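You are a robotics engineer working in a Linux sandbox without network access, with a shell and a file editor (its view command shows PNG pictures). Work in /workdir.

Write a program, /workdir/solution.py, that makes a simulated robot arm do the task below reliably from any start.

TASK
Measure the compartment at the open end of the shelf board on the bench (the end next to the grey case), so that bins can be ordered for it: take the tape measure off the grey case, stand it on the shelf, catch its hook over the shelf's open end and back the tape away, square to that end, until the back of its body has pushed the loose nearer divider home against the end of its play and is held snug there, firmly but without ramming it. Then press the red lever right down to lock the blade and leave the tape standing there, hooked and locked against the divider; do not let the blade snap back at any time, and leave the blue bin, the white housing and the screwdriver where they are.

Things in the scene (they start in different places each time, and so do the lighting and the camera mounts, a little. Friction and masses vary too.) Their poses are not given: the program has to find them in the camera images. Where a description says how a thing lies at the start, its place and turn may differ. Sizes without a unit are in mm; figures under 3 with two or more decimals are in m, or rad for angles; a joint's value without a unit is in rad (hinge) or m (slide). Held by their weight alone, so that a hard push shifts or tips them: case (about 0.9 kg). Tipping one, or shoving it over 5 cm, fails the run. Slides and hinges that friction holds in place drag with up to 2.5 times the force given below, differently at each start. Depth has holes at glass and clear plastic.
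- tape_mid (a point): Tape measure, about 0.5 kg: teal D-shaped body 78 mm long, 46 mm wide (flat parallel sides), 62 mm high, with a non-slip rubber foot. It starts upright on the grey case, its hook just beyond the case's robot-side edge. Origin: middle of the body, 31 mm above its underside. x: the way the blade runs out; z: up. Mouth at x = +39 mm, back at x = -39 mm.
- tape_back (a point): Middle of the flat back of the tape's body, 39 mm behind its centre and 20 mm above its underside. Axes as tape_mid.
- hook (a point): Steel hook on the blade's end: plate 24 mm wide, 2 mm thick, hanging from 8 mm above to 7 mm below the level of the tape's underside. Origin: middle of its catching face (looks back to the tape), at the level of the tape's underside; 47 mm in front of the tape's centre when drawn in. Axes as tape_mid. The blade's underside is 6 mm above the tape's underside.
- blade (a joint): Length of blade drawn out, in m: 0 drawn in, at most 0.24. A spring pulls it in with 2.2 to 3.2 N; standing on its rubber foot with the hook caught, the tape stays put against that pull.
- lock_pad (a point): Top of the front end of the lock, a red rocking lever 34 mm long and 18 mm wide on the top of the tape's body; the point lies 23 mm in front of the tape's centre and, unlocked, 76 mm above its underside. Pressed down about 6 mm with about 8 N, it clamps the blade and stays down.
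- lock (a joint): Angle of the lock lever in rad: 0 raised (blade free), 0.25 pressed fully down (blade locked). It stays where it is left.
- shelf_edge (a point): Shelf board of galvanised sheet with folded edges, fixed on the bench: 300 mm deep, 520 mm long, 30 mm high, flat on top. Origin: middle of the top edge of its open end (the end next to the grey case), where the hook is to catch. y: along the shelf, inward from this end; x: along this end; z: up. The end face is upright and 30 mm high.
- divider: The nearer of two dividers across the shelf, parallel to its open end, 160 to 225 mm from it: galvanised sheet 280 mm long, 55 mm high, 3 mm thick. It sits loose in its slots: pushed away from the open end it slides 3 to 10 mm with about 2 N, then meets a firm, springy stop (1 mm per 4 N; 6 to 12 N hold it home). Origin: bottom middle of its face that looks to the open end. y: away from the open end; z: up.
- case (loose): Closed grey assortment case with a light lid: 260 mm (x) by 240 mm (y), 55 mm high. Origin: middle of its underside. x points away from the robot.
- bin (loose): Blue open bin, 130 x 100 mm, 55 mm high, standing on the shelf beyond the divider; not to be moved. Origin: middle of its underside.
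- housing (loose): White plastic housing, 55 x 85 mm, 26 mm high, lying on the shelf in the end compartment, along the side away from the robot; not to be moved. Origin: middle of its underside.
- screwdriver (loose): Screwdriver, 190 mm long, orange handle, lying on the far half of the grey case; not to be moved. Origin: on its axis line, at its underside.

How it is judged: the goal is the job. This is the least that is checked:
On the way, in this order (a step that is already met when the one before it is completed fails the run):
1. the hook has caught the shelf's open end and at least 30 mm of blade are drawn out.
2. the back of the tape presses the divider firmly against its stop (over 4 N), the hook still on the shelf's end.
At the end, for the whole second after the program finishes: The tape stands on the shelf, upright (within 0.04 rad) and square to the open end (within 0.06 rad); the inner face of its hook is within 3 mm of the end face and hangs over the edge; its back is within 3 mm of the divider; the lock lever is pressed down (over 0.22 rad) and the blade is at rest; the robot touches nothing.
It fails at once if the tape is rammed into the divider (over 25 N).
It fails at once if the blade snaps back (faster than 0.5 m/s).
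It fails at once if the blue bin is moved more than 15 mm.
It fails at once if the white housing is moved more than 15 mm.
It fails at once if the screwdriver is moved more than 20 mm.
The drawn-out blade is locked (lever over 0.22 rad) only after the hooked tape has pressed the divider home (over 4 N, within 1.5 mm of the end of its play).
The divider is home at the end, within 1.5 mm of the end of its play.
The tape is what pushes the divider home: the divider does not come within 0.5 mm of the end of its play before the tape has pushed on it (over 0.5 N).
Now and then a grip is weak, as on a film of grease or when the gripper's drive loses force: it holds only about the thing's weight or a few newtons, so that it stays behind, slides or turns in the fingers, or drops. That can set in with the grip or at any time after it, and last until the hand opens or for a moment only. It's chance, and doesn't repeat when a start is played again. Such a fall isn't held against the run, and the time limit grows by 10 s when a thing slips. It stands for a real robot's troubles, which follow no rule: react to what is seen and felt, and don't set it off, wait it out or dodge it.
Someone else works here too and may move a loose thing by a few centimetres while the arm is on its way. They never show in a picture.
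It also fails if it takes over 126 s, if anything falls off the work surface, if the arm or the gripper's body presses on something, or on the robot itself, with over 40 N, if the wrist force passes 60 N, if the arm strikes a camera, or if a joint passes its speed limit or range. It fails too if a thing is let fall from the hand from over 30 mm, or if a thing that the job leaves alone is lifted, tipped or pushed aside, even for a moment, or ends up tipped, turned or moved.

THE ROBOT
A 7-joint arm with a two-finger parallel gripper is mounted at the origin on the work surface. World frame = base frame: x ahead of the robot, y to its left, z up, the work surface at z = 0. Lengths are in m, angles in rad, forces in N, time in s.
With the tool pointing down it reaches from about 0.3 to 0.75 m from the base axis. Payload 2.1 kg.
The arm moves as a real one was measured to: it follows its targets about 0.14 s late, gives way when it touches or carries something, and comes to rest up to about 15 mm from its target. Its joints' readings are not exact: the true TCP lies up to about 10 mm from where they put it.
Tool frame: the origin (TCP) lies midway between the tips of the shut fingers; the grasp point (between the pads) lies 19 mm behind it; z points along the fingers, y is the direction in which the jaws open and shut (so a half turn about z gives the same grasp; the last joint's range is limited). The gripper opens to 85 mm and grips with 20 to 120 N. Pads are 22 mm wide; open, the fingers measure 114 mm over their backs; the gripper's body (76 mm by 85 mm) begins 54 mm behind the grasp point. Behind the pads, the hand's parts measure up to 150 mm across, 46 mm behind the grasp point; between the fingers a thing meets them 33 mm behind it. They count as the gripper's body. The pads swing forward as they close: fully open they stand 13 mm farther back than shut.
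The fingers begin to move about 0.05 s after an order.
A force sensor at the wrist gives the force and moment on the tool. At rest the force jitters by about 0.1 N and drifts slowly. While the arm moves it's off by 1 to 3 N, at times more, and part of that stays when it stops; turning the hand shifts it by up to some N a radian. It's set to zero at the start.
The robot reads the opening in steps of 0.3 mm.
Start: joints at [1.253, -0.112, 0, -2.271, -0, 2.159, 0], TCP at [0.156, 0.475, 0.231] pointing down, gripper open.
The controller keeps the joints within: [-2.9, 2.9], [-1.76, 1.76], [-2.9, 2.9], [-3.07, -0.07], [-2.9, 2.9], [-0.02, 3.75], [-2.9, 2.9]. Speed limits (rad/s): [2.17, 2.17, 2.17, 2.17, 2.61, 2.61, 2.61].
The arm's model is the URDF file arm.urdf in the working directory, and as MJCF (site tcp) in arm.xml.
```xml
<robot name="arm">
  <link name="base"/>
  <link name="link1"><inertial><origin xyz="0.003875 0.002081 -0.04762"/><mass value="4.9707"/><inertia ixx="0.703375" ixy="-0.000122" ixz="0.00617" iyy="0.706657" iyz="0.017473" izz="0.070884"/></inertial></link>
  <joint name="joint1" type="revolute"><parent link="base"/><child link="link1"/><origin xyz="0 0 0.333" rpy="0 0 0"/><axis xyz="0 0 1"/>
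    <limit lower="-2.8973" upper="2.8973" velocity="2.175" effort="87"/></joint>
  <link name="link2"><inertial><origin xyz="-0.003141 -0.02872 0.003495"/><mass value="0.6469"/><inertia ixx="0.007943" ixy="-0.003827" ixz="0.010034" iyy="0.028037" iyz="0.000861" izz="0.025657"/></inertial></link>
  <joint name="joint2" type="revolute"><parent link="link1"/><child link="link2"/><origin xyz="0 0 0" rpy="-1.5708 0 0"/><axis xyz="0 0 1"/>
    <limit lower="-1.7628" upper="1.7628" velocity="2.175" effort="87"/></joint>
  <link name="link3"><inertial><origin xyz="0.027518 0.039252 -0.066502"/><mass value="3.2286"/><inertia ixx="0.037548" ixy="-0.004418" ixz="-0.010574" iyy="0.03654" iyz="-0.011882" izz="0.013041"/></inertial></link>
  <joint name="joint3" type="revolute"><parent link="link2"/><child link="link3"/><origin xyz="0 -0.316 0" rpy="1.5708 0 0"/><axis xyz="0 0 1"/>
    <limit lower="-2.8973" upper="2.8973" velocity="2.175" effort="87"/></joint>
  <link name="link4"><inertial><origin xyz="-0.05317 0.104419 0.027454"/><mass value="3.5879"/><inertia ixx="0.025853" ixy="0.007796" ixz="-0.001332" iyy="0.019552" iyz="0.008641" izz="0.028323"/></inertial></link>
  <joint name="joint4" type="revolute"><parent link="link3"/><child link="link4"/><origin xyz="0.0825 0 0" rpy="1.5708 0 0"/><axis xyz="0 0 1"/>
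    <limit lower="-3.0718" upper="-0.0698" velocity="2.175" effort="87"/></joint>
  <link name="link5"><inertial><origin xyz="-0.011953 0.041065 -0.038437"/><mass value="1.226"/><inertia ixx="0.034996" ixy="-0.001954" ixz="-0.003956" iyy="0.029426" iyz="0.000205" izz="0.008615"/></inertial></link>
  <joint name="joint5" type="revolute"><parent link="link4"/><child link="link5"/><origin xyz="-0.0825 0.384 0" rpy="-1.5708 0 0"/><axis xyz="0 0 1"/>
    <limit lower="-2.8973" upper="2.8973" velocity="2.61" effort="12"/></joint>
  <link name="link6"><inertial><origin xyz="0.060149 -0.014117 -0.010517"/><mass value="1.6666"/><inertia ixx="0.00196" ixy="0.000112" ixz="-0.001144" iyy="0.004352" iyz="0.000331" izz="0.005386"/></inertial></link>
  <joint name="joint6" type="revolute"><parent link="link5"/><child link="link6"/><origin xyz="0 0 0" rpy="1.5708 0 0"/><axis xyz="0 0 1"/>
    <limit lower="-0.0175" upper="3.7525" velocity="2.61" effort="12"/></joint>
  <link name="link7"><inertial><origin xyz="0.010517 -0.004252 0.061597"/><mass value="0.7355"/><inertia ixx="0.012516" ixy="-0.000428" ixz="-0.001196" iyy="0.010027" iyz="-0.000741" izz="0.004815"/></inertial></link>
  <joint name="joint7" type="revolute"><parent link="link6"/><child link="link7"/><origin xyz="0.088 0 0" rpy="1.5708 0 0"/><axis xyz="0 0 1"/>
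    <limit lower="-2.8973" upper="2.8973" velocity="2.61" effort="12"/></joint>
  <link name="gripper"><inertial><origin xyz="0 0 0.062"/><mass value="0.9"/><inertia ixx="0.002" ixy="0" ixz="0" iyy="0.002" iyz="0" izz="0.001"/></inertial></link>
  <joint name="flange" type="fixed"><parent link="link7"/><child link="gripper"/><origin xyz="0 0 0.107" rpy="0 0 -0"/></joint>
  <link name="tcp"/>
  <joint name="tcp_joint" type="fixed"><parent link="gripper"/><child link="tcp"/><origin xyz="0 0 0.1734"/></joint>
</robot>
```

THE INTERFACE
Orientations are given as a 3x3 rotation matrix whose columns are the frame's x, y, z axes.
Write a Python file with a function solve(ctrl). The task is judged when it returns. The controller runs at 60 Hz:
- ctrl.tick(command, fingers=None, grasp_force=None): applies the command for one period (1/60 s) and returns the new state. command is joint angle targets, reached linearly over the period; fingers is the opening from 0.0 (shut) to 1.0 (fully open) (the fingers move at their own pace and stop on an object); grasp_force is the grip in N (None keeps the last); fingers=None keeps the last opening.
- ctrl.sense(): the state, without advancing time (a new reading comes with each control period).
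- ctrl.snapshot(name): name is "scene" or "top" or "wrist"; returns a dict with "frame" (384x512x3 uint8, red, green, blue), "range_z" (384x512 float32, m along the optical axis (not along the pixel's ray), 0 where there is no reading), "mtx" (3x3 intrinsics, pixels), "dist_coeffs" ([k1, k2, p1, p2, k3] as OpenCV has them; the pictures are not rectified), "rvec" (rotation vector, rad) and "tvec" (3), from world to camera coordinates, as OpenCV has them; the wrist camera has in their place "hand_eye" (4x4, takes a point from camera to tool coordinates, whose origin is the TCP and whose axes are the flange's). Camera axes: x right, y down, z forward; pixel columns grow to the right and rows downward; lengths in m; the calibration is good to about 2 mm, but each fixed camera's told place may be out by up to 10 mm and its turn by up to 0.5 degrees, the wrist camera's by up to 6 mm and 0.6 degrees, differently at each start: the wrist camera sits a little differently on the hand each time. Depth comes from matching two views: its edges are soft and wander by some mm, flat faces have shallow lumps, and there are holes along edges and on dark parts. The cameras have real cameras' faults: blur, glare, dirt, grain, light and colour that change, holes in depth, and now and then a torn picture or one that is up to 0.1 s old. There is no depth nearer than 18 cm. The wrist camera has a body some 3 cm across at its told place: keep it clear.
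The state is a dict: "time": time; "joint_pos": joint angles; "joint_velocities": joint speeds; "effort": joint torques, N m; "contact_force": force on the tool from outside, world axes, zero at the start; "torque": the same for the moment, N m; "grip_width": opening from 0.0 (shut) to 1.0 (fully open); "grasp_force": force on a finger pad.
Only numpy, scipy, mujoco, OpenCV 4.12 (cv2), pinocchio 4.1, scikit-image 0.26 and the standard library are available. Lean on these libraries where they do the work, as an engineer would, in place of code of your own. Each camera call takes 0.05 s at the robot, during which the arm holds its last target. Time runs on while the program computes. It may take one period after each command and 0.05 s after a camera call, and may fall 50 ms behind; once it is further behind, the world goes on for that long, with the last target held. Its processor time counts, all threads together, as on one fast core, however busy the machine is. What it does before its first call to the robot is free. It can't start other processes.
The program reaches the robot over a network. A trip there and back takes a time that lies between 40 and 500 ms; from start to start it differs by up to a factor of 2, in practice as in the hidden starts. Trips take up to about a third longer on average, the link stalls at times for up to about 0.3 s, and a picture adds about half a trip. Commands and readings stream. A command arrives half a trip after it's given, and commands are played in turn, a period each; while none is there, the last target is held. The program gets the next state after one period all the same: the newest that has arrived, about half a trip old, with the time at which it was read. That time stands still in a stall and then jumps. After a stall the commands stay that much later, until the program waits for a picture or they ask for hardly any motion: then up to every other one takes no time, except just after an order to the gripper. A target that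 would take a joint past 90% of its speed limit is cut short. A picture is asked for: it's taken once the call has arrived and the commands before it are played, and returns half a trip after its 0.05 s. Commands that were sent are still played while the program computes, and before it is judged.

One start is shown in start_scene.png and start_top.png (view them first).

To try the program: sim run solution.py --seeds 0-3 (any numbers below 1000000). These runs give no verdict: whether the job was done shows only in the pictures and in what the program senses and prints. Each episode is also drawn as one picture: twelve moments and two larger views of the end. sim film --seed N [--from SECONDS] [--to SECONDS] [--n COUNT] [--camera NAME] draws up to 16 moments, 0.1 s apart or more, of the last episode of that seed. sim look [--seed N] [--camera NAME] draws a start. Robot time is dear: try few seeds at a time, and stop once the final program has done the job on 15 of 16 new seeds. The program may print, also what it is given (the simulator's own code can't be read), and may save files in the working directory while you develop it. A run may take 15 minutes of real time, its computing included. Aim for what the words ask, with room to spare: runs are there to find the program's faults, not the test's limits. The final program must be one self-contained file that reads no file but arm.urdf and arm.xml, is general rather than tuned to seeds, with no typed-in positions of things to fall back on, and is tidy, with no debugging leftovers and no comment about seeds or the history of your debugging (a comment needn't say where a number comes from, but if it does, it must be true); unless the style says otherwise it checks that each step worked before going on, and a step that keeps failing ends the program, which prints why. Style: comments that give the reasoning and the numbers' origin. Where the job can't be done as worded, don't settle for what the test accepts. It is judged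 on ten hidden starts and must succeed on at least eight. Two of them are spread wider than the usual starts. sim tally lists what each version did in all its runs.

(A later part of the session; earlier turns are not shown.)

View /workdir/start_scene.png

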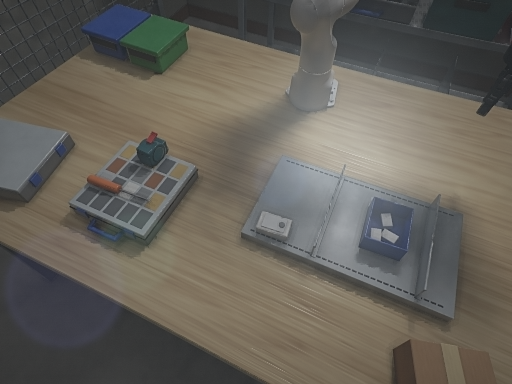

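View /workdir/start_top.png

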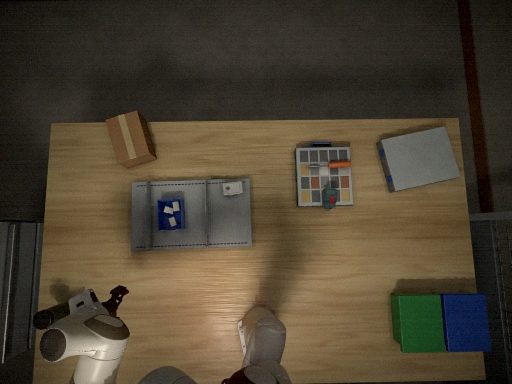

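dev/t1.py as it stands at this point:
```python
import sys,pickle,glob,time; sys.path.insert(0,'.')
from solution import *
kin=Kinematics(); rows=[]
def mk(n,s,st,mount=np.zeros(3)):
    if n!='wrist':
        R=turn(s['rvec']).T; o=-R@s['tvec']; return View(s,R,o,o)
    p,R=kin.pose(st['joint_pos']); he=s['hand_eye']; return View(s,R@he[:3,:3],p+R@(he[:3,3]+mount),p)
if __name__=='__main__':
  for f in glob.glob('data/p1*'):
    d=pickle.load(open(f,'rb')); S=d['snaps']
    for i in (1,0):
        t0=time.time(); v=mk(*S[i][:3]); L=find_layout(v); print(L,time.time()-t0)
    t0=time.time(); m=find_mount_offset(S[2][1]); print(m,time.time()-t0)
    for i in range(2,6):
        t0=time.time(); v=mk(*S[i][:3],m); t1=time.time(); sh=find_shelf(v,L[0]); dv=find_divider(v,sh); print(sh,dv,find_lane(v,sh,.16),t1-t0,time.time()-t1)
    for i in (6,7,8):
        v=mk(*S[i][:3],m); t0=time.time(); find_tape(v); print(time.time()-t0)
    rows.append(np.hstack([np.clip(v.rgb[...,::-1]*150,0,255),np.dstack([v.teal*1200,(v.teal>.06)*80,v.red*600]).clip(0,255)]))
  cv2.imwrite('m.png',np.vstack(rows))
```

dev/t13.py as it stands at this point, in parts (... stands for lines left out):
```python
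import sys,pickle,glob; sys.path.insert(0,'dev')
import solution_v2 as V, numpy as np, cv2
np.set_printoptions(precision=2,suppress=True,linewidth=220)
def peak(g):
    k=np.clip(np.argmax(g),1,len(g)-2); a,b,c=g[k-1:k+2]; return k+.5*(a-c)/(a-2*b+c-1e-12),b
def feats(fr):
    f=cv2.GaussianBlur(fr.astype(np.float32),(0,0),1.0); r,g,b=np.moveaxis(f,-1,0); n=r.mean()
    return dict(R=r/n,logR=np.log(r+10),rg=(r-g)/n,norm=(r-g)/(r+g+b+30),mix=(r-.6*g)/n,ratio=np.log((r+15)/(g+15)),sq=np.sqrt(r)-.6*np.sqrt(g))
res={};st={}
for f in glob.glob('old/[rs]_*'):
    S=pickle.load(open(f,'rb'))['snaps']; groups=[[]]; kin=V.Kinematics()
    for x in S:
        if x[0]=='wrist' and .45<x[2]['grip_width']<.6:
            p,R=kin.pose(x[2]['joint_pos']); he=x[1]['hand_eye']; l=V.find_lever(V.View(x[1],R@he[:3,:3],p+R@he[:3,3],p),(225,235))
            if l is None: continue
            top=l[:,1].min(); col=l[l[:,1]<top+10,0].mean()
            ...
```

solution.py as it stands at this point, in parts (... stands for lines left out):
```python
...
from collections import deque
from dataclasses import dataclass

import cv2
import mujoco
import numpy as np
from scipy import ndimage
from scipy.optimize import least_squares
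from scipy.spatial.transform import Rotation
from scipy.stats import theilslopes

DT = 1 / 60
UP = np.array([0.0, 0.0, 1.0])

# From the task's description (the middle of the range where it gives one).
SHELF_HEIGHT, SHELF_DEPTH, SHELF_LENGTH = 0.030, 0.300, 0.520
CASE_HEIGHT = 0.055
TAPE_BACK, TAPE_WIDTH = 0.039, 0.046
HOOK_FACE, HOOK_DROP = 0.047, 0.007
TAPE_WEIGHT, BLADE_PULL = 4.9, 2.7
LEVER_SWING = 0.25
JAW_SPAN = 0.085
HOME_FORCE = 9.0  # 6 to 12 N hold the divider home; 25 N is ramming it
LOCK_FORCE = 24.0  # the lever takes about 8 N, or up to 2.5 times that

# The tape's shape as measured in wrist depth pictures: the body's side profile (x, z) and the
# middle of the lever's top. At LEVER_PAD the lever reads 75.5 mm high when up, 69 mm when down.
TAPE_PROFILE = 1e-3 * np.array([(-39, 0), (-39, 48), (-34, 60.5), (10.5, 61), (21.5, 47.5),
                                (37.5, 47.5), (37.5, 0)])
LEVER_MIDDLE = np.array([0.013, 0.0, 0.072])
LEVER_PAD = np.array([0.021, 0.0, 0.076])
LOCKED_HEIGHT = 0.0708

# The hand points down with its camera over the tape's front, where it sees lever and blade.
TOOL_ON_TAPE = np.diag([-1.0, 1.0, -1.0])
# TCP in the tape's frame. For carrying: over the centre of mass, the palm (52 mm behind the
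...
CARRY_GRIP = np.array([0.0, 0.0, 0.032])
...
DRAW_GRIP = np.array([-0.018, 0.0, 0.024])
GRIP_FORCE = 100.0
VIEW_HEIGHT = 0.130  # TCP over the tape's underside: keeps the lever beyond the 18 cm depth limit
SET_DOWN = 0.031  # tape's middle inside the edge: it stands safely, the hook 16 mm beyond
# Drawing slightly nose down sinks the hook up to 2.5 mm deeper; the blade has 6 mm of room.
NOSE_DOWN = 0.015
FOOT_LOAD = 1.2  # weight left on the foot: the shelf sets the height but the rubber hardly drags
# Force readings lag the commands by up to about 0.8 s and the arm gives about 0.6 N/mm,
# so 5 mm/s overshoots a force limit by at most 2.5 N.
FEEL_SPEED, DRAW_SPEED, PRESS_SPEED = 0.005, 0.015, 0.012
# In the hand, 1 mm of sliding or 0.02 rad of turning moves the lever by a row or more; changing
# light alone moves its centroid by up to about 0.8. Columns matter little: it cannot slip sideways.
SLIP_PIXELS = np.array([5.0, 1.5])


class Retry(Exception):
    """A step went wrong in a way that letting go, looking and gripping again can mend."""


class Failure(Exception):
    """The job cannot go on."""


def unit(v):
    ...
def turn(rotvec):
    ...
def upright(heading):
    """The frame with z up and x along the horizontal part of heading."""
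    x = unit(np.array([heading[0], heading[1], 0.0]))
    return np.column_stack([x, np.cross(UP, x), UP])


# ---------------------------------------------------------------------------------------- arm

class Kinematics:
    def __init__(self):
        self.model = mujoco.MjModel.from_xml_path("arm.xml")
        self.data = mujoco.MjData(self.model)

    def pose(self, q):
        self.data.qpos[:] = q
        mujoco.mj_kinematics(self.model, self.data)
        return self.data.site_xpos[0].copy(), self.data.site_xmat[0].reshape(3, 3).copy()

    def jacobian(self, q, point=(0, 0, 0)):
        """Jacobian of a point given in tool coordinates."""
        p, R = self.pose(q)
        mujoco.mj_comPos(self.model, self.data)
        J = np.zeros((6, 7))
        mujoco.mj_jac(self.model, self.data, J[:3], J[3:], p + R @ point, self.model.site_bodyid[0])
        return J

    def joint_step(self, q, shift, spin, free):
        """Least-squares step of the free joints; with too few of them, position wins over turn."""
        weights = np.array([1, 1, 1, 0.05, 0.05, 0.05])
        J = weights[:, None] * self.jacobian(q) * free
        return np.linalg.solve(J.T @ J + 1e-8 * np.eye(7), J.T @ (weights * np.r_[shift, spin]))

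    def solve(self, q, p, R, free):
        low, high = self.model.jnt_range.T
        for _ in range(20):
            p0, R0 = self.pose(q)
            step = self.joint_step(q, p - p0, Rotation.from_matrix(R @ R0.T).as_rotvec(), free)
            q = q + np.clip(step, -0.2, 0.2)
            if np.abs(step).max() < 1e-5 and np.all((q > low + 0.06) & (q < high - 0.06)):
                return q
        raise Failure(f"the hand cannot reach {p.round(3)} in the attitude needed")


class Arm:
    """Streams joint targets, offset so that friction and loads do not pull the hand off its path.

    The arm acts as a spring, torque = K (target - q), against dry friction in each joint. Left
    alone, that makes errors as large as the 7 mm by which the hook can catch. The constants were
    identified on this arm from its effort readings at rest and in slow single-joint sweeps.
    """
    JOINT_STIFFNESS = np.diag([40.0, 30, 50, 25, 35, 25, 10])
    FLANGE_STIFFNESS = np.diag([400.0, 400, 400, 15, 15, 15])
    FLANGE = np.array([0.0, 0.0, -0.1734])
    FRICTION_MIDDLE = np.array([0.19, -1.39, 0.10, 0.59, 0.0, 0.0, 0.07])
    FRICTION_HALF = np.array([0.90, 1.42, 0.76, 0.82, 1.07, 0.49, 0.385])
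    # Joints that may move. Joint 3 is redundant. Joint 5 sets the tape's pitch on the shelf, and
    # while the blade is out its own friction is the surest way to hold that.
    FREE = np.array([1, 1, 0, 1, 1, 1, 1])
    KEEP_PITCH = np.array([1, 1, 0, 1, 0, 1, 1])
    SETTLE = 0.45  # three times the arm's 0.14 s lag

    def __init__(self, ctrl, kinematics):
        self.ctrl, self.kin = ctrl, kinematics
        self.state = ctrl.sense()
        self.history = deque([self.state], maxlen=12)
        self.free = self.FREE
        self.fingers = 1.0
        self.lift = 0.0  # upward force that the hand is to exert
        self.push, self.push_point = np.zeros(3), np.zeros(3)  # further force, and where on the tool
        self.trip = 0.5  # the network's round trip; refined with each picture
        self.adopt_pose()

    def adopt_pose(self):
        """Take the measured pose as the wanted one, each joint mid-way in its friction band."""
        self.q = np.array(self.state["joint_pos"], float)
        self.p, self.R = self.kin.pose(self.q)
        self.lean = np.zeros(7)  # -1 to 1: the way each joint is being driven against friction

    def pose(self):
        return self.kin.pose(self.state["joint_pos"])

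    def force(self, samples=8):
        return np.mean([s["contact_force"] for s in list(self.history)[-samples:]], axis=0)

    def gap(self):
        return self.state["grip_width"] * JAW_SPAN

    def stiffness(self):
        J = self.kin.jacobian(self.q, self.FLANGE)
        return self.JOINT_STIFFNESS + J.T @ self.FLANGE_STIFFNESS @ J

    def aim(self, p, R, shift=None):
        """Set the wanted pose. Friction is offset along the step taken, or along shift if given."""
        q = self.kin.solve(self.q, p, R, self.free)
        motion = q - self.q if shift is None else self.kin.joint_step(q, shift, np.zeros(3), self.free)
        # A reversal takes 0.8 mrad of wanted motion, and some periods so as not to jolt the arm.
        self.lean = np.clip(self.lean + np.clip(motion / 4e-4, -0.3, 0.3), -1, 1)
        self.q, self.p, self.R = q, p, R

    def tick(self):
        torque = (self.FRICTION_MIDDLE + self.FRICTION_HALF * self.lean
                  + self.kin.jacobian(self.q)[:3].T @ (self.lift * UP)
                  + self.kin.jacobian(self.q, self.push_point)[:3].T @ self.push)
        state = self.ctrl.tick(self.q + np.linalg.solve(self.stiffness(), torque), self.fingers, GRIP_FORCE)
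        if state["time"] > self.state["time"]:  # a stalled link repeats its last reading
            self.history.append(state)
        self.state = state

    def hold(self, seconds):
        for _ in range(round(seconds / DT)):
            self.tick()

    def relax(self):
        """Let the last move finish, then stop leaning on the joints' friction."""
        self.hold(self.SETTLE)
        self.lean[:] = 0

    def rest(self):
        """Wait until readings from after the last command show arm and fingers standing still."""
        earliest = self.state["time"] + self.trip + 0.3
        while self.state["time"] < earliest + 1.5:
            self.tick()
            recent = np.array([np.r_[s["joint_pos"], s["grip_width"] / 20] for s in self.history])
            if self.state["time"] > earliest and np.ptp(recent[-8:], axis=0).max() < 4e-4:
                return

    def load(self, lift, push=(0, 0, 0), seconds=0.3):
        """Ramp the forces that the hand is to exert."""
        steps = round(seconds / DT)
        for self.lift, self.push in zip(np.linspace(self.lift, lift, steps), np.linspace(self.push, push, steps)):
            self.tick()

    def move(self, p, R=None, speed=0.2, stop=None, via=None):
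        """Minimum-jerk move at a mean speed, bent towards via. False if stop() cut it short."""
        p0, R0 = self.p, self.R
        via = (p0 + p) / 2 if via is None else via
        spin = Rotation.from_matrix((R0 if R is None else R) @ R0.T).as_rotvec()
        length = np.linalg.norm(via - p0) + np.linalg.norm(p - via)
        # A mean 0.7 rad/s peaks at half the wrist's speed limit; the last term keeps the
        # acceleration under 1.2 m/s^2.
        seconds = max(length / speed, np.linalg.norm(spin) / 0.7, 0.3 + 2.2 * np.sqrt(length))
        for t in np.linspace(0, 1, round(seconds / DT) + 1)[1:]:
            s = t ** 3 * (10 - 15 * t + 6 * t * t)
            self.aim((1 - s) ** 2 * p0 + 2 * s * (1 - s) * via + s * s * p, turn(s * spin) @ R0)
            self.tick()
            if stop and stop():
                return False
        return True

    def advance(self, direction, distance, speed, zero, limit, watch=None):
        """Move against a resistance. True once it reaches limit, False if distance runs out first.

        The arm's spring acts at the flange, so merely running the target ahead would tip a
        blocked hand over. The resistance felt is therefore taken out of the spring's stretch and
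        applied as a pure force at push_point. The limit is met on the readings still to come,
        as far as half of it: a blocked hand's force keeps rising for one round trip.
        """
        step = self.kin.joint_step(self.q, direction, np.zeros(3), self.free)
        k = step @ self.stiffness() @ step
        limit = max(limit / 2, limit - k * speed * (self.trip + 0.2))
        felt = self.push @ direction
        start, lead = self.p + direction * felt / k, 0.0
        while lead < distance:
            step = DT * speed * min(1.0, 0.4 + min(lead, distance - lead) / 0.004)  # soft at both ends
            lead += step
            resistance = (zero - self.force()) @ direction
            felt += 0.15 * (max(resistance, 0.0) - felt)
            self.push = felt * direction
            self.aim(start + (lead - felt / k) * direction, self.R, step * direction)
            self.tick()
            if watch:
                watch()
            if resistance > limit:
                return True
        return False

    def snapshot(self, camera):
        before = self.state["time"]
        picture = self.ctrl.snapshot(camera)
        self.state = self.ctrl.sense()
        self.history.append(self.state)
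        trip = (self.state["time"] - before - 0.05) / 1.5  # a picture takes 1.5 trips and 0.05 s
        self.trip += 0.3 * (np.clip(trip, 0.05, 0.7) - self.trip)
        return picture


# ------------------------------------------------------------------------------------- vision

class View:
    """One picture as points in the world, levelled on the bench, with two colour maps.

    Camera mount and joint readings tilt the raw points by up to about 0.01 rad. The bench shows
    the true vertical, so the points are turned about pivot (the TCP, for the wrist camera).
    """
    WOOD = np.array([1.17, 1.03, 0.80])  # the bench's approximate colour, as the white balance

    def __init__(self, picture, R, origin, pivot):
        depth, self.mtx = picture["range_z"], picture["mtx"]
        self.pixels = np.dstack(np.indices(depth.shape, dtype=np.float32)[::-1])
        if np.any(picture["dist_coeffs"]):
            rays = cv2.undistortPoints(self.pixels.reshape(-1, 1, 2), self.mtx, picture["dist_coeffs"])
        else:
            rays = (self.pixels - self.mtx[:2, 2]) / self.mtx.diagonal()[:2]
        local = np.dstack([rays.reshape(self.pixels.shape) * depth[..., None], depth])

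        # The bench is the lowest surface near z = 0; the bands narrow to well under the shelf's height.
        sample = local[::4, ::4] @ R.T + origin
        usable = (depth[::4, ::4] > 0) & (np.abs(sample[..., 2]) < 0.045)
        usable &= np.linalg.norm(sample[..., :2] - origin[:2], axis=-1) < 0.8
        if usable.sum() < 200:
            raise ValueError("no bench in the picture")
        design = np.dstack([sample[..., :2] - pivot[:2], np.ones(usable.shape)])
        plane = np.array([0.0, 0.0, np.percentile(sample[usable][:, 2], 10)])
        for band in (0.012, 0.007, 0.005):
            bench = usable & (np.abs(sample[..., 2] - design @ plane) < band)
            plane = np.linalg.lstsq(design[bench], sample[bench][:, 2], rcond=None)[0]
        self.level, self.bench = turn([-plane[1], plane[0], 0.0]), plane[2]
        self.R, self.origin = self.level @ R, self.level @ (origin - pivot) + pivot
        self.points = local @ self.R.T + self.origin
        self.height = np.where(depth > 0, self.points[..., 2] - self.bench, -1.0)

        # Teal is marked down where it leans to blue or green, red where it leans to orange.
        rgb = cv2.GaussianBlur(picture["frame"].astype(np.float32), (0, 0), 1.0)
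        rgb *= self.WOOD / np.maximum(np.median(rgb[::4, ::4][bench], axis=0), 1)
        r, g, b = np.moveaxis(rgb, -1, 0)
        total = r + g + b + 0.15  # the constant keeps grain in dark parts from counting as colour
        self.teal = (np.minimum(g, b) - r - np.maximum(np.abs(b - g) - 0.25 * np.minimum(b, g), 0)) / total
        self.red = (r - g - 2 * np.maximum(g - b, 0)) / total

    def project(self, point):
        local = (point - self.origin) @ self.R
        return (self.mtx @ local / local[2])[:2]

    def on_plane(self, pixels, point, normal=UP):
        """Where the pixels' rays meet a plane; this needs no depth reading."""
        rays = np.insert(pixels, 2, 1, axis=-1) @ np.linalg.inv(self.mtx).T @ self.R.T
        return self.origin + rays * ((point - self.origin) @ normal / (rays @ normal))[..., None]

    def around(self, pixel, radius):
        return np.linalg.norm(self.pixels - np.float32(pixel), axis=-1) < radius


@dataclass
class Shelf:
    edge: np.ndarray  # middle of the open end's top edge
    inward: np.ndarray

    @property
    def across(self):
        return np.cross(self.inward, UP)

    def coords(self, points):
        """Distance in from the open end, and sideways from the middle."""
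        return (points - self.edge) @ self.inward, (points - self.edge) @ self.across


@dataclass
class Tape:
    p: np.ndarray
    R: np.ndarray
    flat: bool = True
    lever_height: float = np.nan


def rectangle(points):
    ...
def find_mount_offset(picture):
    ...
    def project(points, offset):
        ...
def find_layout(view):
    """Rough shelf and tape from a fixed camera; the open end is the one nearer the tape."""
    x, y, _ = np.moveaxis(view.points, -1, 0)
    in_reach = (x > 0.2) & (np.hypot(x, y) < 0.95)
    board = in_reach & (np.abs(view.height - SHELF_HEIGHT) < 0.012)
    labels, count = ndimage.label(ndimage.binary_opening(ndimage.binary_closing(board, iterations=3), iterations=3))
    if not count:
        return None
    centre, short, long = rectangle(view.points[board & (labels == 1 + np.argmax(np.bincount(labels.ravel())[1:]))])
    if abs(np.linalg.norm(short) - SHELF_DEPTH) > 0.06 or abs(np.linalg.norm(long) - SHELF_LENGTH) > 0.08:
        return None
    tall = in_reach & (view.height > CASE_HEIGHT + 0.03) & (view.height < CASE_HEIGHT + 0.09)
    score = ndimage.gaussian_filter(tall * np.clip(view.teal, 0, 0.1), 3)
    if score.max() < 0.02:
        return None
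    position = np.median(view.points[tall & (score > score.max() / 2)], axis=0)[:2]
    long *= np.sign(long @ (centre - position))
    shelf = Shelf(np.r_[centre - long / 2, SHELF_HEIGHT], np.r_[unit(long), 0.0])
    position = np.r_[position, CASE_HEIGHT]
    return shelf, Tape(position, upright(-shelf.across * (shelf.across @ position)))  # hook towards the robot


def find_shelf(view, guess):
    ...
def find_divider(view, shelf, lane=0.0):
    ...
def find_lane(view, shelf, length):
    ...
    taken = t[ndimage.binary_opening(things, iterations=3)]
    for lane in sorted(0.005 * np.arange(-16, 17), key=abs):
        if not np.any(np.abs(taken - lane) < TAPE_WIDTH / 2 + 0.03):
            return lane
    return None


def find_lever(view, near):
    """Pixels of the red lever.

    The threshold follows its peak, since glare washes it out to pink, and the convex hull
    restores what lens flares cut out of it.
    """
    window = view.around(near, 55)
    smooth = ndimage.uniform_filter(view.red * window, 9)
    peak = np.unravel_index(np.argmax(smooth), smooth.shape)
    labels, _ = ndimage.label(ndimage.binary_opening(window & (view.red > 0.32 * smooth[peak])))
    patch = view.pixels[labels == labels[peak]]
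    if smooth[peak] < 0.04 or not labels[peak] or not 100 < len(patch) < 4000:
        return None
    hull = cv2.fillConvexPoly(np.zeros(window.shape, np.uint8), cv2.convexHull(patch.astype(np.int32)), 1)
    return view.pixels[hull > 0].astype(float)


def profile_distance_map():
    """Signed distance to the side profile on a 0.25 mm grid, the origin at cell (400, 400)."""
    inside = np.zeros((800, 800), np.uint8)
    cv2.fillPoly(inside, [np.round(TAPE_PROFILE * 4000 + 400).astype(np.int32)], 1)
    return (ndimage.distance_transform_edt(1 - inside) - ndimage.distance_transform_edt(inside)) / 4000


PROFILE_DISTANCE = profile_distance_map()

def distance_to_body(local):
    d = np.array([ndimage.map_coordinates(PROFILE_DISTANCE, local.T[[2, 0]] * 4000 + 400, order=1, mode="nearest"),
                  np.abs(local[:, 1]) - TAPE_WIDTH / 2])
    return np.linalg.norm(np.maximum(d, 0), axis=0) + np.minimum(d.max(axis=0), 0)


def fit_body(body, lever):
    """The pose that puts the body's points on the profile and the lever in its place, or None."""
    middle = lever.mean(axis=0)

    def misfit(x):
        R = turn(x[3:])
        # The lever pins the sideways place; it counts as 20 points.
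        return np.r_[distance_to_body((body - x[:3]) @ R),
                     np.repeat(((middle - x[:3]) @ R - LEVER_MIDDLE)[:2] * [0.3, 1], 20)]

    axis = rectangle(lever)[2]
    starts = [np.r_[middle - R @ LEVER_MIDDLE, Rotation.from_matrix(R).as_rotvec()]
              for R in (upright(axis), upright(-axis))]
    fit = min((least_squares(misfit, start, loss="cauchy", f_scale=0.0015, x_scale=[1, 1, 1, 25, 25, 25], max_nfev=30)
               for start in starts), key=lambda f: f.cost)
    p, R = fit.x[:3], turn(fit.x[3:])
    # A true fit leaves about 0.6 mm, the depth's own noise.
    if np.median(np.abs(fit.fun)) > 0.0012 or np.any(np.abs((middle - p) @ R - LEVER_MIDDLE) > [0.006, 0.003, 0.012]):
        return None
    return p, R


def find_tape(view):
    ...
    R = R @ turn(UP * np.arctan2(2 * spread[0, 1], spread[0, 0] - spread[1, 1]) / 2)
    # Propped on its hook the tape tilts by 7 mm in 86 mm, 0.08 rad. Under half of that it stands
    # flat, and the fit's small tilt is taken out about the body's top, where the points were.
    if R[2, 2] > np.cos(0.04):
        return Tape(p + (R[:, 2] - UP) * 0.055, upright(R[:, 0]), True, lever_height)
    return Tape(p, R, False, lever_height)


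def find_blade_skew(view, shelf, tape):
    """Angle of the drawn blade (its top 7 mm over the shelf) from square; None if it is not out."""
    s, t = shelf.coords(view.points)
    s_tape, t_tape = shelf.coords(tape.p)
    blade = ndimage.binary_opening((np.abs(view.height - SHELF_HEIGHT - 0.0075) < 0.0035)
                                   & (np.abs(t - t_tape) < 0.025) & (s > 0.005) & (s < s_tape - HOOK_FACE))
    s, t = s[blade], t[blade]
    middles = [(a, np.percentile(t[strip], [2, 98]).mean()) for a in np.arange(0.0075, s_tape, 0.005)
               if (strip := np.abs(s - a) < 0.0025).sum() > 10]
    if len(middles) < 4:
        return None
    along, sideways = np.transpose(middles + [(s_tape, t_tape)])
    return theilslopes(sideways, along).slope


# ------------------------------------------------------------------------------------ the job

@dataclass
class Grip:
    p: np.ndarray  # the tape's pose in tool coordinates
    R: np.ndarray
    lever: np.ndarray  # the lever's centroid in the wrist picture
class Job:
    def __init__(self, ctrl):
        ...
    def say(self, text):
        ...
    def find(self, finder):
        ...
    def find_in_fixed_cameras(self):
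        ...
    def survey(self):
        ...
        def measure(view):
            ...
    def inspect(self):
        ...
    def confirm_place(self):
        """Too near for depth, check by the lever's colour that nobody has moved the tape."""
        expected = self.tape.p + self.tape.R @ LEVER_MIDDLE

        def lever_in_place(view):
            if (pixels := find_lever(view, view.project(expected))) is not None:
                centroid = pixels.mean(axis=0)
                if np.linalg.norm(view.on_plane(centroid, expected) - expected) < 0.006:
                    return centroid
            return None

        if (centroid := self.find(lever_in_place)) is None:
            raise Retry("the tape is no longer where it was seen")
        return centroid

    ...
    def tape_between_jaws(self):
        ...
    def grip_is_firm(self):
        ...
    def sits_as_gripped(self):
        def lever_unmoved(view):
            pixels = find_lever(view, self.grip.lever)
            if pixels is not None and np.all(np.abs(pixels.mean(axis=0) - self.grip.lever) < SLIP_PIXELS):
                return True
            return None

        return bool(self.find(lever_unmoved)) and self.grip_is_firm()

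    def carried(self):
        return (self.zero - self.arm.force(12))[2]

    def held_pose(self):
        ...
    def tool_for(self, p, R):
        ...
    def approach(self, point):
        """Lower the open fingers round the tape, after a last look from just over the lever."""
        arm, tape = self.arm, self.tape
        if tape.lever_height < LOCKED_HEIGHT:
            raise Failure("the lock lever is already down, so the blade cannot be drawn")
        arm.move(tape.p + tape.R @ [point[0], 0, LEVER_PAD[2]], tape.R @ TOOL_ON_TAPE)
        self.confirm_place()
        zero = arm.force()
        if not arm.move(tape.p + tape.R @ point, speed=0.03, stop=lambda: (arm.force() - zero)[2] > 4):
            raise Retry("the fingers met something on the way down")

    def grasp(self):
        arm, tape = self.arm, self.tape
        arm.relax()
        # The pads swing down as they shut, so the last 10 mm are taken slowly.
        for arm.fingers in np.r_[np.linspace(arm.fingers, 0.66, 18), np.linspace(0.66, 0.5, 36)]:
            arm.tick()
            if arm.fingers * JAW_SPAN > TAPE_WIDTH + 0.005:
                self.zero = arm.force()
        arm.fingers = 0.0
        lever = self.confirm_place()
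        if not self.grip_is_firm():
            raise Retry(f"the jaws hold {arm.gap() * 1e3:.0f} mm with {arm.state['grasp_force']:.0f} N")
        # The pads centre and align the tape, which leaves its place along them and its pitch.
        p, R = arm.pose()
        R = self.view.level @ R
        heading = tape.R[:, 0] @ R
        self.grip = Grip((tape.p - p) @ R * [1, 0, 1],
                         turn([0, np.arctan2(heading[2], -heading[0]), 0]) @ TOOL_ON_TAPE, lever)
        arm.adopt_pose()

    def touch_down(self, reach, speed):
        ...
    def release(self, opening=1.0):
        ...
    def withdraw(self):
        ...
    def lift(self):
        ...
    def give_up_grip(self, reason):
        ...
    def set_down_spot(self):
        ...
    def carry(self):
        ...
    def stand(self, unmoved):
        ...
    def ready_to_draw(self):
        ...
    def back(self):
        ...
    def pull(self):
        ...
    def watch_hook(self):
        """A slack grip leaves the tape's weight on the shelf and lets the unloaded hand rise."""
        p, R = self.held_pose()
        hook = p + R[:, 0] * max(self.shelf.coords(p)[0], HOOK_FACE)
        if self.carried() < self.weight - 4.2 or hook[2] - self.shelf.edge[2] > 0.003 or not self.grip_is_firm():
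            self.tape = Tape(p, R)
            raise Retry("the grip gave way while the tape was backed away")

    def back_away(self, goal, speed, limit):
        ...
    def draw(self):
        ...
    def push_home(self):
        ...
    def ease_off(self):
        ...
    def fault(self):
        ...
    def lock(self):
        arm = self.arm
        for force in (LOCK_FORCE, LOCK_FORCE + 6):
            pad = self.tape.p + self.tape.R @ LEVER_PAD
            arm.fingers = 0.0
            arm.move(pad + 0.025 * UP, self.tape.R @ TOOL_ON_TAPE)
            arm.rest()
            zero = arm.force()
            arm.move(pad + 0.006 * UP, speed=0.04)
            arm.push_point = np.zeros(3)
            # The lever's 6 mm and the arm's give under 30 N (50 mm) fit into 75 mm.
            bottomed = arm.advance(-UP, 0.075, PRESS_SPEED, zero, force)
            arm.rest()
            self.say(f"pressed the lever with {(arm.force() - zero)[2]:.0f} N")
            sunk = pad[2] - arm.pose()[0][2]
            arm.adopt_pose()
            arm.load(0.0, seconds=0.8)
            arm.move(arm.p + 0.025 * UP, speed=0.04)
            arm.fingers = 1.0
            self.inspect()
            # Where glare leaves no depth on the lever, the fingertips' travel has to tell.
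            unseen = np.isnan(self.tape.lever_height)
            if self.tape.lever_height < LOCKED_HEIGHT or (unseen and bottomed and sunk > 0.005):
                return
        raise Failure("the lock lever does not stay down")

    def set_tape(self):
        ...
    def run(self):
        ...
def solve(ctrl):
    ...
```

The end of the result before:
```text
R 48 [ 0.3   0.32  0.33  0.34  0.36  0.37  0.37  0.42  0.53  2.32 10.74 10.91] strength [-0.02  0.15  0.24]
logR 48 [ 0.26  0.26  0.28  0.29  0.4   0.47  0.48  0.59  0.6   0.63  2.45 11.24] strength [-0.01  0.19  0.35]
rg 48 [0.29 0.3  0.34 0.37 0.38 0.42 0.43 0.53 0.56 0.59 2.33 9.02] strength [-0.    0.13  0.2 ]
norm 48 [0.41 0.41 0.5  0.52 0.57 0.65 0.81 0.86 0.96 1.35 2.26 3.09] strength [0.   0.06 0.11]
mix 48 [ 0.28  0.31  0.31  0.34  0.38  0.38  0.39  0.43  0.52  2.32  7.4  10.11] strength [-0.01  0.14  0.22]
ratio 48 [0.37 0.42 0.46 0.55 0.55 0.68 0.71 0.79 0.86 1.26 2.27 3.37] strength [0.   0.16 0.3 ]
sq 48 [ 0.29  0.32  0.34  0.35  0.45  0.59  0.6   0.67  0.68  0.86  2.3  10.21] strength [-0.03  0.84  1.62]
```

```bash
cd /workdir; python - <<'E'
s=open('solution.py').read()
def rep(a,b):
    global s
    assert s.count(a)==1,(a,s.count(a)); s=s.replace(a,b)
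def between(a,b,new):
    global s
    i=s.index(a); j=s.index(b,i); s=s[:i]+new+s[j:]
rep("LEVER_SWING = 0.25\n","")
rep("TAPE_WEIGHT, BLADE_PULL = 4.9, 2.7\n","TAPE_WEIGHT, BLADE_PULL = 4.9, 2.7\nLEVER_WIDTH = 0.018\n")
rep('''# middle of the lever's top. At LEVER_PAD''','''# lever's front edge. At LEVER_PAD''')
rep("LEVER_MIDDLE = np.array([0.013, 0.0, 0.072])","LEVER_EDGE = np.array([0.0285, 0.0, 0.073])")
rep('''light alone moves its centroid by up to about 0.8. Columns matter little: it cannot slip sideways.
SLIP_PIXELS = np.array([5.0, 1.5])''','''light alone moves its edge by up to about 0.6.
SLIP_ROWS = 1.4''')
rep('''    """One picture as points in the world, levelled on the bench, with two colour maps.
''','''    """One picture as points in the world, levelled on the bench.
''')
rep('''    WOOD = np.array([1.17, 1.03, 0.80])  # the bench's approximate colour, as the white balance

''','''
''')
rep('''        depth, self.mtx = picture["range_z"], picture["mtx"]
        self.pixels = np.dstack(np.indices(depth.shape, dtype=np.float32)[::-1])
''','''        self.frame, depth, self.mtx = picture["frame"], picture["range_z"], picture["mtx"]
        pixels = np.dstack(np.indices(depth.shape, dtype=np.float32)[::-1])
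''')
s=s.replace("self.pixels","pixels")
between("\n        # Teal is marked down","\n    def project(self, point)","")
between("\n    def on_plane(self","\n\n@dataclass\nclass Shelf","")
between("    tall = in_reach &","    long *= np.sign",'''    # The tape is the tall thing, off the shelf, that has the case's lid round it.
    off_shelf = ((np.abs((view.points[..., :2] - centre) @ unit(long)) > SHELF_LENGTH / 2 + 0.02)
                 | (np.abs((view.points[..., :2] - centre) @ unit(short)) > SHELF_DEPTH / 2 + 0.02))
    tall = in_reach & off_shelf & (view.height > CASE_HEIGHT + 0.035) & (view.height < CASE_HEIGHT + 0.09)
    lid = off_shelf & (np.abs(view.height - CASE_HEIGHT) < 0.012)
    score = ndimage.gaussian_filter(1.0 * tall, 3) * ndimage.gaussian_filter(1.0 * lid, 12)
    if score.max() < 0.12:
        return None
    position = np.median(view.points[tall & (score > 0.7 * score.max())], axis=0)[:2]
''')
between("def find_lever(view, near):","def profile_distance_map",'''def find_lever_edge(view, expected):
    """Row of the lever's front edge, if it lies within about 5 mm of the expected point.

    This works where the tape is too near for depth. The hand is in line with the tape, so the
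    lever's edges run along rows and columns. Glare can turn the lever white but leaves its rim red.
    """
    col, row = np.round(view.project(expected)).astype(int)
    half = round(view.mtx[0, 0] * LEVER_WIDTH / 2 / ((expected - view.origin) @ view.R[:, 2]))
    reach = round(0.6 * half)
    rgb = cv2.GaussianBlur(view.frame.astype(np.float32), (0, 0), 1.0)
    red = (rgb[..., 0] - rgb[..., 1]) / (rgb[..., 0].mean() + 1)
    if not (2 * half < row < red.shape[0] - 2 * half and 2 * half < col < red.shape[1] - 2 * half):
        return None
    rise = np.gradient(red[row - reach:row + reach + 1, col - half // 2:col + half // 2 + 1].mean(axis=1))
    k = np.argmax(rise)
    if not 0 < k < 2 * reach or rise[k] < EDGE_CONTRAST:
        return None
    row += k - reach
    across = np.gradient(red[row + 2:row + half, col - half - reach:col + half + reach + 1].mean(axis=0))
    if min(across[:2 * reach].max(), -across[-2 * reach:].min()) < EDGE_CONTRAST:  # both sides are in place
        return None
    before, peak, after = rise[k - 1:k + 2]
    return row + 0.5 * (before - after) / (before - 2 * peak + after)  # the top of the parabola


''')
between("def fit_body(body, lever):","def find_blade_skew",'''def find_blocks(view, support):
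    """Plan outlines (as points on a 2 mm grid) of tape-sized things that stand on a support."""
    xy = view.points[(view.height > support + 0.04) & (view.height < 0.16)][:, :2]
    corner = view.origin[:2] - 0.4
    plan = np.histogram2d(*(xy - corner).T, bins=400, range=[(0, 0.8)] * 2)[0] > 0
    plan = ndimage.binary_fill_holes(ndimage.binary_closing(plan, iterations=2))
    # Opening with a 14 mm disc removes the divider, even where the tape touches it.
    labels, count = ndimage.label(ndimage.binary_opening(plan, disk(3)))
    for label in range(1, count + 1):
        outline = corner + 0.002 * (np.argwhere(labels == label) + 0.5)
        _, short, long = rectangle(outline)
        if abs(np.linalg.norm(short) - TAPE_WIDTH) < 0.012 and abs(np.linalg.norm(long) - 0.074) < 0.018:
            yield outline


def fit_tape(view, outline):
    """The standing tape that has this plan outline, or None if the points there fit no tape."""
    middle = outline.mean(axis=0)
    axis = np.linalg.eigh(np.cov(outline.T))[1][:, 1]
    points = view.points[view.height > 0.02]
    offset = (points[:, :2] - middle) @ np.column_stack([axis, [-axis[1], axis[0]]])
    points = points[np.all(np.abs(offset) < [0.042, 0.019], axis=1)]  # not the soft side edges
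    deck = np.percentile(points[:, 2], 55)  # the body's flat top takes up the middle of the range
    body = points[(points[:, 2] > deck - 0.035) & (points[:, 2] < deck + 0.004)]
    body = body[::max(1, len(body) // 400)]

    def fit(heading):
        """The outline gives the sideways place and the heading; the profile gives the rest."""
        def pose(x):
            R = upright(heading)
            return np.r_[middle, deck] + R @ [x[0], 0, x[1]] - R @ turn([x[3], x[2], 0])[:, 2] * 0.06, R @ turn([x[3], x[2], 0])

        def misfit(x):
            p, R = pose(x)
            return distance_to_body((body - p) @ R)

        result = least_squares(misfit, np.zeros(4), loss="cauchy", f_scale=0.0015, x_scale=[1, 1, 25, 25], max_nfev=30)
        return np.mean(np.abs(result.fun) < 0.002), *pose(result.x)

    share, p, R = max(fit(axis), fit(-axis), key=lambda f: f[0])
    local = (points - p) @ R
    step = local[(local[:, 0] > 0.029) & (local[:, 0] < 0.036), 2]  # the low front tells it from a box
    if share < 0.75 or len(step) < 10 or abs(np.median(step) - 0.0475) > 0.003:
        return None
    pad = local[np.all(np.abs(local - LEVER_PAD)[:, :2] < [0.004, 0.005], axis=1), 2]
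    lever_height = np.median(pad) if len(pad) > 10 else np.nan
    # Propped on its hook the tape tilts by 7 mm in 86 mm, 0.08 rad. Under half of that it stands
    # flat, and the fit's small tilt is taken out about the body's top, where the points were.
    if R[2, 2] > np.cos(0.04):
        return Tape(p + (R[:, 2] - UP) * 0.06, upright(R[:, 0]), True, lever_height)
    return Tape(p, R, False, lever_height)


def find_tape(view):
    """The standing tape, by shape alone: glare can wash out all its colours."""
    outlines = [outline for support in (CASE_HEIGHT, SHELF_HEIGHT, 0.0) for outline in find_blocks(view, support)]
    return next((tape for outline in outlines if (tape := fit_tape(view, outline))), None)


''')
rep("from scipy.stats import theilslopes\n","from scipy.stats import theilslopes\nfrom skimage.morphology import disk\n")
rep("SLIP_ROWS = 1.4\n","SLIP_ROWS = 1.4\nEDGE_CONTRAST = 0.03  # of the mean red level per pixel; the lever's edges show 0.08 or more\n")
rep("    lever: np.ndarray  # the lever's centroid in the wrist picture","    lever_row: float  # the lever's front edge in the wrist picture")
between("        expected = self.tape.p + self.tape.R @ LEVER_MIDDLE","    # Holding",'''        row = self.find(lambda view: find_lever_edge(view, self.tape.p + self.tape.R @ LEVER_EDGE))
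        if row is None:
            raise Retry("the tape is no longer where it was seen")
        return row

''')
between("            pixels = find_lever(view, self.grip.lever)","        return bool(self.find(lever_unmoved))",'''            p, R = self.held_pose()
            row = find_lever_edge(view, p + R @ LEVER_EDGE)
            return row if row is not None and abs(row - self.grip.lever_row) < SLIP_ROWS else None

''')
rep("return bool(self.find(lever_unmoved)) and","return self.find(lever_unmoved) is not None and")
rep("        lever = self.confirm_place()","        lever_row = self.confirm_place()")
rep("@ TOOL_ON_TAPE, lever)","@ TOOL_ON_TAPE, lever_row)")
open('solution.py','w').write(s)
E
cat > dev/t14.py <<'E'
import sys; sys.path.insert(0,'dev')
from t1 import *
import solution as N, solution_v2 as V
np.set_printoptions(precision=4,suppress=True,linewidth=200)
D=[];TT=[];E=[];C=[]
for f in sorted(glob.glob('old/[rs]_*')+glob.glob('data/[rs]_*')):
    S=pickle.load(open(f,'rb'))['snaps']; m=find_mount_offset(S[1][1]); tp=None; L=find_layout(mk(*S[0][:3])); first=True
    for i,x in enumerate(S):
        if i<2 or x[0]!='wrist': continue
        p,R=kin.pose(x[2]['joint_pos']); he=x[1]['hand_eye']; args=(x[1],R@he[:3,:3],p+R@(he[:3,3]+m),p); v=View(*args)
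        if x[2]['grip_width']>.9 and (tp is None or p[2]-tp.p[2]>.11):
            t0=time.time(); a=find_tape(v); TT.append(time.time()-t0); b=V.find_tape(V.View(*args))
            if a and first: first=False; C.append((a.p-L[1].p)[:2])
            if (a is None)!=(b is None): print(f,i,'new',a and (a.p,a.flat,a.lever_height),'old',b and b.p)
            elif a: D.append(np.r_[(a.p-b.p)@b.R*1e3,Rotation.from_matrix(b.R.T@a.R).as_rotvec(),1e3*(a.lever_height-b.lever_height)])
            tp=a; fresh=2
        elif tp and fresh:
            fresh-=1; e=tp.p+tp.R@LEVER_EDGE; r=find_lever_edge(v,e)
            if r is None: print(f,i,'no edge',x[2]['grip_width'])
            else: E.append((x[2]['grip_width']>.9,r-v.project(e)[1]))
D=np.array(D); print(len(D),np.nanmean(D,0),np.nanstd(D,0),np.nanmax(abs(D),0),'time',np.mean(TT),np.max(TT)); E=np.array(E)
for k in(0,1): print(k,np.percentile(E[E[:,0]==k,1],[0,10,50,90,100]))
print(np.min(C,0),np.max(C,0))
E
python dev/t14.py
```

```text
old/r_12766198.pkl 3 new (array([ 0.3939, -0.3503,  0.0526]), True, np.float64(0.07534835049819852)) old None
old/r_12766198.pkl 4 new (array([ 0.394 , -0.3506,  0.0527]), True, np.float64(0.07542350263934182)) old None
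old/r_14313863.pkl 11 new (array([0.5045, 0.0545, 0.0288]), True, nan) old None
old/r_14313863.pkl 12 new (array([0.5042, 0.0547, 0.0288]), True, np.float64(0.07502715521731584)) old None
old/s_10996937.pkl 19 new None old [0.6824 0.0306 0.0276]
old/s_12943047.pkl 13 new None old [ 0.4782 -0.1087  0.014 ]
77 [-0.1227 -0.5583  0.1201 -0.      0.0001 -0.024  -0.2349] [0.8125 0.7954 0.0858 0.0004 0.0009 0.0459 0.3342] [1.676  2.881  0.3005 0.0036 0.0084 0.1834 1.1774] time 0.09188156916682881 0.19992566108703613
0 [-4.2293 -2.052  -1.188  -0.3267  0.5983]
1 [-2.689  -1.1615 -0.6876 -0.0597  0.5891]
[-0.0293 -0.0243] [-0.0077 -0.0032]
```

```bash
cd /workdir; python - <<'E'
s=open('solution.py').read()
def rep(a,b):
    global s
    assert s.count(a)==1,(a,s.count(a)); s=s.replace(a,b)
def between(a,b,new):
    global s
    i=s.index(a); j=s.index(b,i); s=s[:i]+new+s[j:]
rep("LEVER_WIDTH = 0.018\n","LEVER_WIDTH, LEVER_SWING = 0.018, 0.25\n")
between("# The tape's shape as measured","TAPE_PROFILE =","""# The tape's shape as measured in wrist pictures: the body's side profile (x, z), the lever's
# front edge and its rear end. At LEVER_PAD the lever reads 75.5 mm high when up, 69 mm when down.
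""")
rep("LEVER_EDGE = np.array([0.0285, 0.0, 0.073])","LEVER_FRONT, LEVER_REAR = np.array([0.029, 0.0, 0.073]), np.array([-0.003, 0.0, 0.069])")
between("# In the hand, 1 mm of sliding","\n\nclass Retry","""# In the hand, sinking by 1.2 mm or turning by 0.025 rad looks like this shift of the lever;
# changing light alone makes about half of it.
SLIP_SHIFT = 0.0008
""")
between("    def project(self, point):","\n\n@dataclass\nclass Shelf",'''    def sample(self, image, points):
        """Interpolated values of an image at the places where points in the world appear."""
        local = (points - self.origin) @ self.R
        u, v, _ = np.moveaxis(local / local[..., 2:] @ self.mtx.T, -1, 0)
        return ndimage.map_coordinates(image, [v, u], order=1)
''')
between("def find_lever_edge(view, expected):","def profile_distance_map",'''def match_lever(view, p, R, locked=False):
    """How the lever's outline lies off a tape at (p, R): shift along, shift across, turn.

    None if it is not within about 6 mm. This needs no depth, so it also works in the hand, and
    edges are sharper in colour. Glare can turn the lever white, but leaves its rim red.
    """
    rgb = cv2.GaussianBlur(view.frame.astype(np.float32), (0, 0), 1.0)
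    red = (rgb[..., 0] - rgb[..., 1]) / (rgb[..., 0].mean() + 1)
    swing = 0.0 if locked else LEVER_SWING
    half = np.array([0, LEVER_WIDTH / 2, 0])
    side = LEVER_REAR + np.outer(np.linspace(0, 0.028, 10), [1, 0, swing])
    front = LEVER_FRONT - locked * 0.006 * UP + np.outer(np.linspace(-0.6, 0.6, 10), half)
    edges = np.array([side + half, side - half, front])
    inward = 0.0008 * np.array([[(0, -1, 0)], [(0, 1, 0)], [(-1, 0, 0)]])
    probes = np.array([edges + inward, edges - inward])

    best = np.zeros(3)
    for reach in ((0.006, 0.006, 0.24), (0.001, 0.001, 0.06), (0.0003, 0.0003, 0.015)):
        grid = best + reach * np.stack(np.meshgrid(*[np.linspace(-1, 1, 11)] * 3), axis=-1).reshape(-1, 3)
        # The turn is about the lever's middle, so that it does not mix with the sideways shift.
        middle = (LEVER_FRONT + LEVER_REAR) / 2
        turned = np.einsum("gij,abcj->gabci", turn(grid[:, 2:] * UP), probes - middle) + middle
        inside, outside = np.moveaxis(view.sample(red, (turned + (grid * [1, 1, 0])[:, None, None, None]) @ R.T + p), 1, 0)
        contrast = (inside - outside).mean(axis=2)
        k = np.argmax(contrast.sum(axis=1))
        best = grid[k]
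    # Each edge of the true lever shows 0.1 or more of the picture's mean red level.
    return best if contrast[k].min() > 0.04 and np.abs(best[:2]).max() < 0.0065 else None


''')
rep('''    # Propped on its hook the tape''','''    if (off := match_lever(view, p, R, lever_height < LOCKED_HEIGHT)) is not None:
        p, R = p + R[:, 1] * (off[1] - off[2] * (LEVER_FRONT + LEVER_REAR)[0] / 2), R @ turn(off[2] * UP)
    # Propped on its hook the tape''')
rep("    lever_row: float  # the lever's front edge in the wrist picture","    lever_shift: float = 0.0  # how far along the lever's outline lay off that pose when gripped")
between("        row = self.find(lambda view: find_lever_edge","    # Holding",'''        if self.find(lambda view: match_lever(view, self.tape.p, self.tape.R)) is None:
            raise Retry("the tape is no longer where it was seen")

''')
between("            p, R = self.held_pose()\n            row =","        return self.find(lever_unmoved)",'''            off = match_lever(view, *self.held_pose())
            return off if off is not None and abs(off[0] - self.grip.lever_shift) < SLIP_SHIFT else None

''')
rep("        lever_row = self.confirm_place()","        self.confirm_place()")
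rep("@ TOOL_ON_TAPE, lever_row)\n","""@ TOOL_ON_TAPE)
        if (off := match_lever(self.view, *self.held_pose())) is None:
            raise Retry("the tape is not in line with the fingers")
        self.grip.lever_shift = off[0]
""")
open('solution.py','w').write(s)
E
cat > dev/t14.py <<'E'
import sys; sys.path.insert(0,'dev')
from t1 import *
import solution as N, solution_v2 as V, inspect as I
src=I.getsource(N.match_lever).replace("    return best if","    CON.append(contrast[k].min())\n    return best if"); N.CON=[]; exec(src,N.__dict__); match_lever=N.match_lever
np.set_printoptions(precision=4,suppress=True,linewidth=200)
D=[];TT=[];E=[];C=[];H=[];Y=[]
for f in sorted(glob.glob('old/[rs]_*')+glob.glob('data/[rs]_*')):
    S=pickle.load(open(f,'rb'))['snaps']; m=find_mount_offset(S[1][1]); tp=None; L=find_layout(mk(*S[0][:3])); first=True; ref=None
    for i,x in enumerate(S):
        if i<2 or x[0]!='wrist': continue
        p,R=kin.pose(x[2]['joint_pos']); he=x[1]['hand_eye']; args=(x[1],R@he[:3,:3],p+R@(he[:3,3]+m),p); v=View(*args); R=v.level@R
        if i==2: sh=find_shelf(v,L[0])
        if x[2]['grip_width']>.9 and (tp is None or p[2]-tp.p[2]>.11):
            t0=time.time(); a=find_tape(v); TT.append(time.time()-t0); b=V.find_tape(V.View(*args))
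            if a and first: first=False; C.append((a.p-L[1].p)[:2])
            if (a is None)!=(b is None): print(f,i,'new',a and (a.p,a.flat,a.lever_height),'old',b and b.p)
            elif a: D.append(np.r_[(a.p-b.p)@b.R*1e3,Rotation.from_matrix(b.R.T@a.R).as_rotvec(),1e3*(a.lever_height-b.lever_height)])
            if a and sh.coords(a.p)[0]>.1: Y.append([a.R[:,0]@sh.across,a.lever_height,sh.coords(a.p)[0]+.039-find_divider(v,sh)])
            tp=a; ref=None
        elif tp and ref is None:
            t0=time.time(); r=match_lever(v,tp.p,tp.R); dt=time.time()-t0
            if r is None: print(f,i,'no match',x[2]['grip_width'])
            else: E.append(r)
            if x[2]['grip_width']<.6: g=(tp.p-p)@R*[1,0,1]; ref=match_lever(v,p+R@g,R@TOOL_ON_TAPE)[0]
        elif tp:
            r=match_lever(v,p+R@g,R@TOOL_ON_TAPE)
            if r is None or abs(r[0]-ref)>.012: g=g+[.018,0,-.008]; r=match_lever(v,p+R@g,R@TOOL_ON_TAPE); print(f,i,'lost' if r is None else 'regrip'); ref=r[0] if r is not None else ref
            else: H.append(abs(r[0]-ref)*1e3)
D=np.array(D); print(len(D),np.nanmean(D,0),np.nanstd(D,0),np.nanmax(abs(D),0),'time',np.mean(TT),np.max(TT),dt); E=np.array(E)
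print('confirm',np.percentile(E,[0,10,50,90,100],axis=0).T); print('hand',len(H),np.sort(H)[-15:]); print('contrast',np.sort(N.CON)[:30].round(2),len(N.CON))
Y=np.array(Y); print('yaw',Y[:,0].mean(),Y[:,0].std(),'lever',np.sort(Y[:,1]),'gap',np.percentile(Y[:,2],[0,10,50,90,100]))
E
python dev/t14.py | grep -v regrip
```

```text
old/r_12673636.pkl 8 lost
old/r_12673636.pkl 9 lost
old/r_12673636.pkl 10 lost
old/r_12673636.pkl 11 lost
old/r_12766198.pkl 3 new (array([ 0.394 , -0.3508,  0.0526]), True, np.float64(0.07534835049819852)) old None
old/r_12766198.pkl 4 new (array([ 0.394 , -0.3509,  0.0527]), True, np.float64(0.07542350263934182)) old None
old/r_12766198.pkl 14 lost
old/r_12766198.pkl 15 lost
old/r_12766198.pkl 16 lost
old/r_12766198.pkl 17 lost
old/r_12766198.pkl 18 lost
old/r_12766198.pkl 19 lost
old/r_12766198.pkl 20 lost
old/r_14313863.pkl 9 lost
old/r_14313863.pkl 10 lost
old/r_14313863.pkl 11 new (array([0.5045, 0.0545, 0.0288]), True, nan) old None
old/r_14313863.pkl 12 new (array([0.5042, 0.0547, 0.0288]), True, np.float64(0.07502715521731584)) old None
old/r_148494.pkl 11 lost
old/r_148494.pkl 12 lost
old/r_16704062.pkl 11 lost
old/r_16704062.pkl 12 lost
old/r_16704062.pkl 13 lost
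old/r_16704062.pkl 14 lost
old/r_3015273.pkl 9 lost
old/r_3015273.pkl 10 lost
old/r_3015273.pkl 11 lost
old/r_3015273.pkl 12 lost
old/r_3015273.pkl 13 lost
old/r_3015273.pkl 14 lost
old/r_3015273.pkl 15 lost
old/r_3015273.pkl 16 lost
old/r_4648289.pkl 14 lost
old/r_4648289.pkl 15 lost
old/r_4648289.pkl 16 lost
old/r_4648289.pkl 17 lost
old/r_4648289.pkl 18 lost
old/r_4648289.pkl 19 lost
old/r_4648289.pkl 20 lost
old/r_4648289.pkl 21 lost
old/r_4648289.pkl 22 lost
old/r_4648289.pkl 23 lost
old/r_4858216.pkl 11 lost
old/r_4858216.pkl 12 lost
old/r_7920073.pkl 13 lost
old/r_7920073.pkl 14 lost
old/r_8858574.pkl 8 lost
old/r_8858574.pkl 9 lost
old/r_8858574.pkl 10 lost
old/r_8858574.pkl 11 lost
old/s_10996937.pkl 8 lost
old/s_10996937.pkl 9 lost
old/s_10996937.pkl 19 new None old [0.6824 0.0306 0.0276]
old/s_12943047.pkl 11 lost
old/s_12943047.pkl 12 lost
old/s_12943047.pkl 13 new None old [ 0.4782 -0.1087  0.014 ]
old/s_1440222.pkl 6 lost
old/s_1440222.pkl 7 lost
old/s_5509978.pkl 7 lost
old/s_5509978.pkl 8 lost
old/s_6750636.pkl 7 lost
old/s_6750636.pkl 8 lost
old/s_8126999.pkl 17 lost
old/s_8126999.pkl 18 lost
old/s_8126999.pkl 24 lost
old/s_8126999.pkl 25 lost
old/s_8126999.pkl 26 lost
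old/s_8126999.pkl 27 lost
old/s_9898477.pkl 7 lost
old/s_9898477.pkl 8 lost
77 [-0.1035 -0.2566  0.122  -0.      0.0001 -0.0019 -0.2349] [0.8379 0.4052 0.0853 0.0004 0.0009 0.0221 0.3342] [1.6998 1.1695 0.3009 0.0037 0.0083 0.1474 1.1774] time 0.11680369448841066 0.20197200775146484 0.06136965751647949
confirm [[-0.0009 -0.0005 -0.0001  0.0005  0.0013]
 [-0.001  -0.0005 -0.0002  0.0002  0.0005]
 [-0.033  -0.0111  0.      0.009   0.012 ]]
hand 105 [0.46 1.08 1.08 5.18 5.46 5.58 6.06 6.06 6.08 6.08 6.74 6.86 6.86 6.88 6.88]
contrast [-0.03 -0.02 -0.01 -0.   -0.   -0.   -0.   -0.   -0.   -0.   -0.   -0.   -0.   -0.   -0.   -0.   -0.   -0.   -0.   -0.   -0.   -0.   -0.   -0.   -0.   -0.   -0.    0.    0.    0.  ] 438
yaw 0.0016566002217524992 0.009451861962270214 lever [0.0685 0.0687 0.0687 0.0687 0.0687 0.0687 0.0688 0.0688 0.0688 0.0688 0.0689 0.0689 0.069  0.069  0.069  0.0744 0.0745 0.0747 0.0747 0.0747 0.0749 0.0749 0.0749 0.0749 0.0749 0.075  0.075  0.0751
 0.0752 0.0753 0.0753 0.0754 0.0756 0.0756] gap [-0.0354  0.0001  0.0007  0.0012  0.0014]
```

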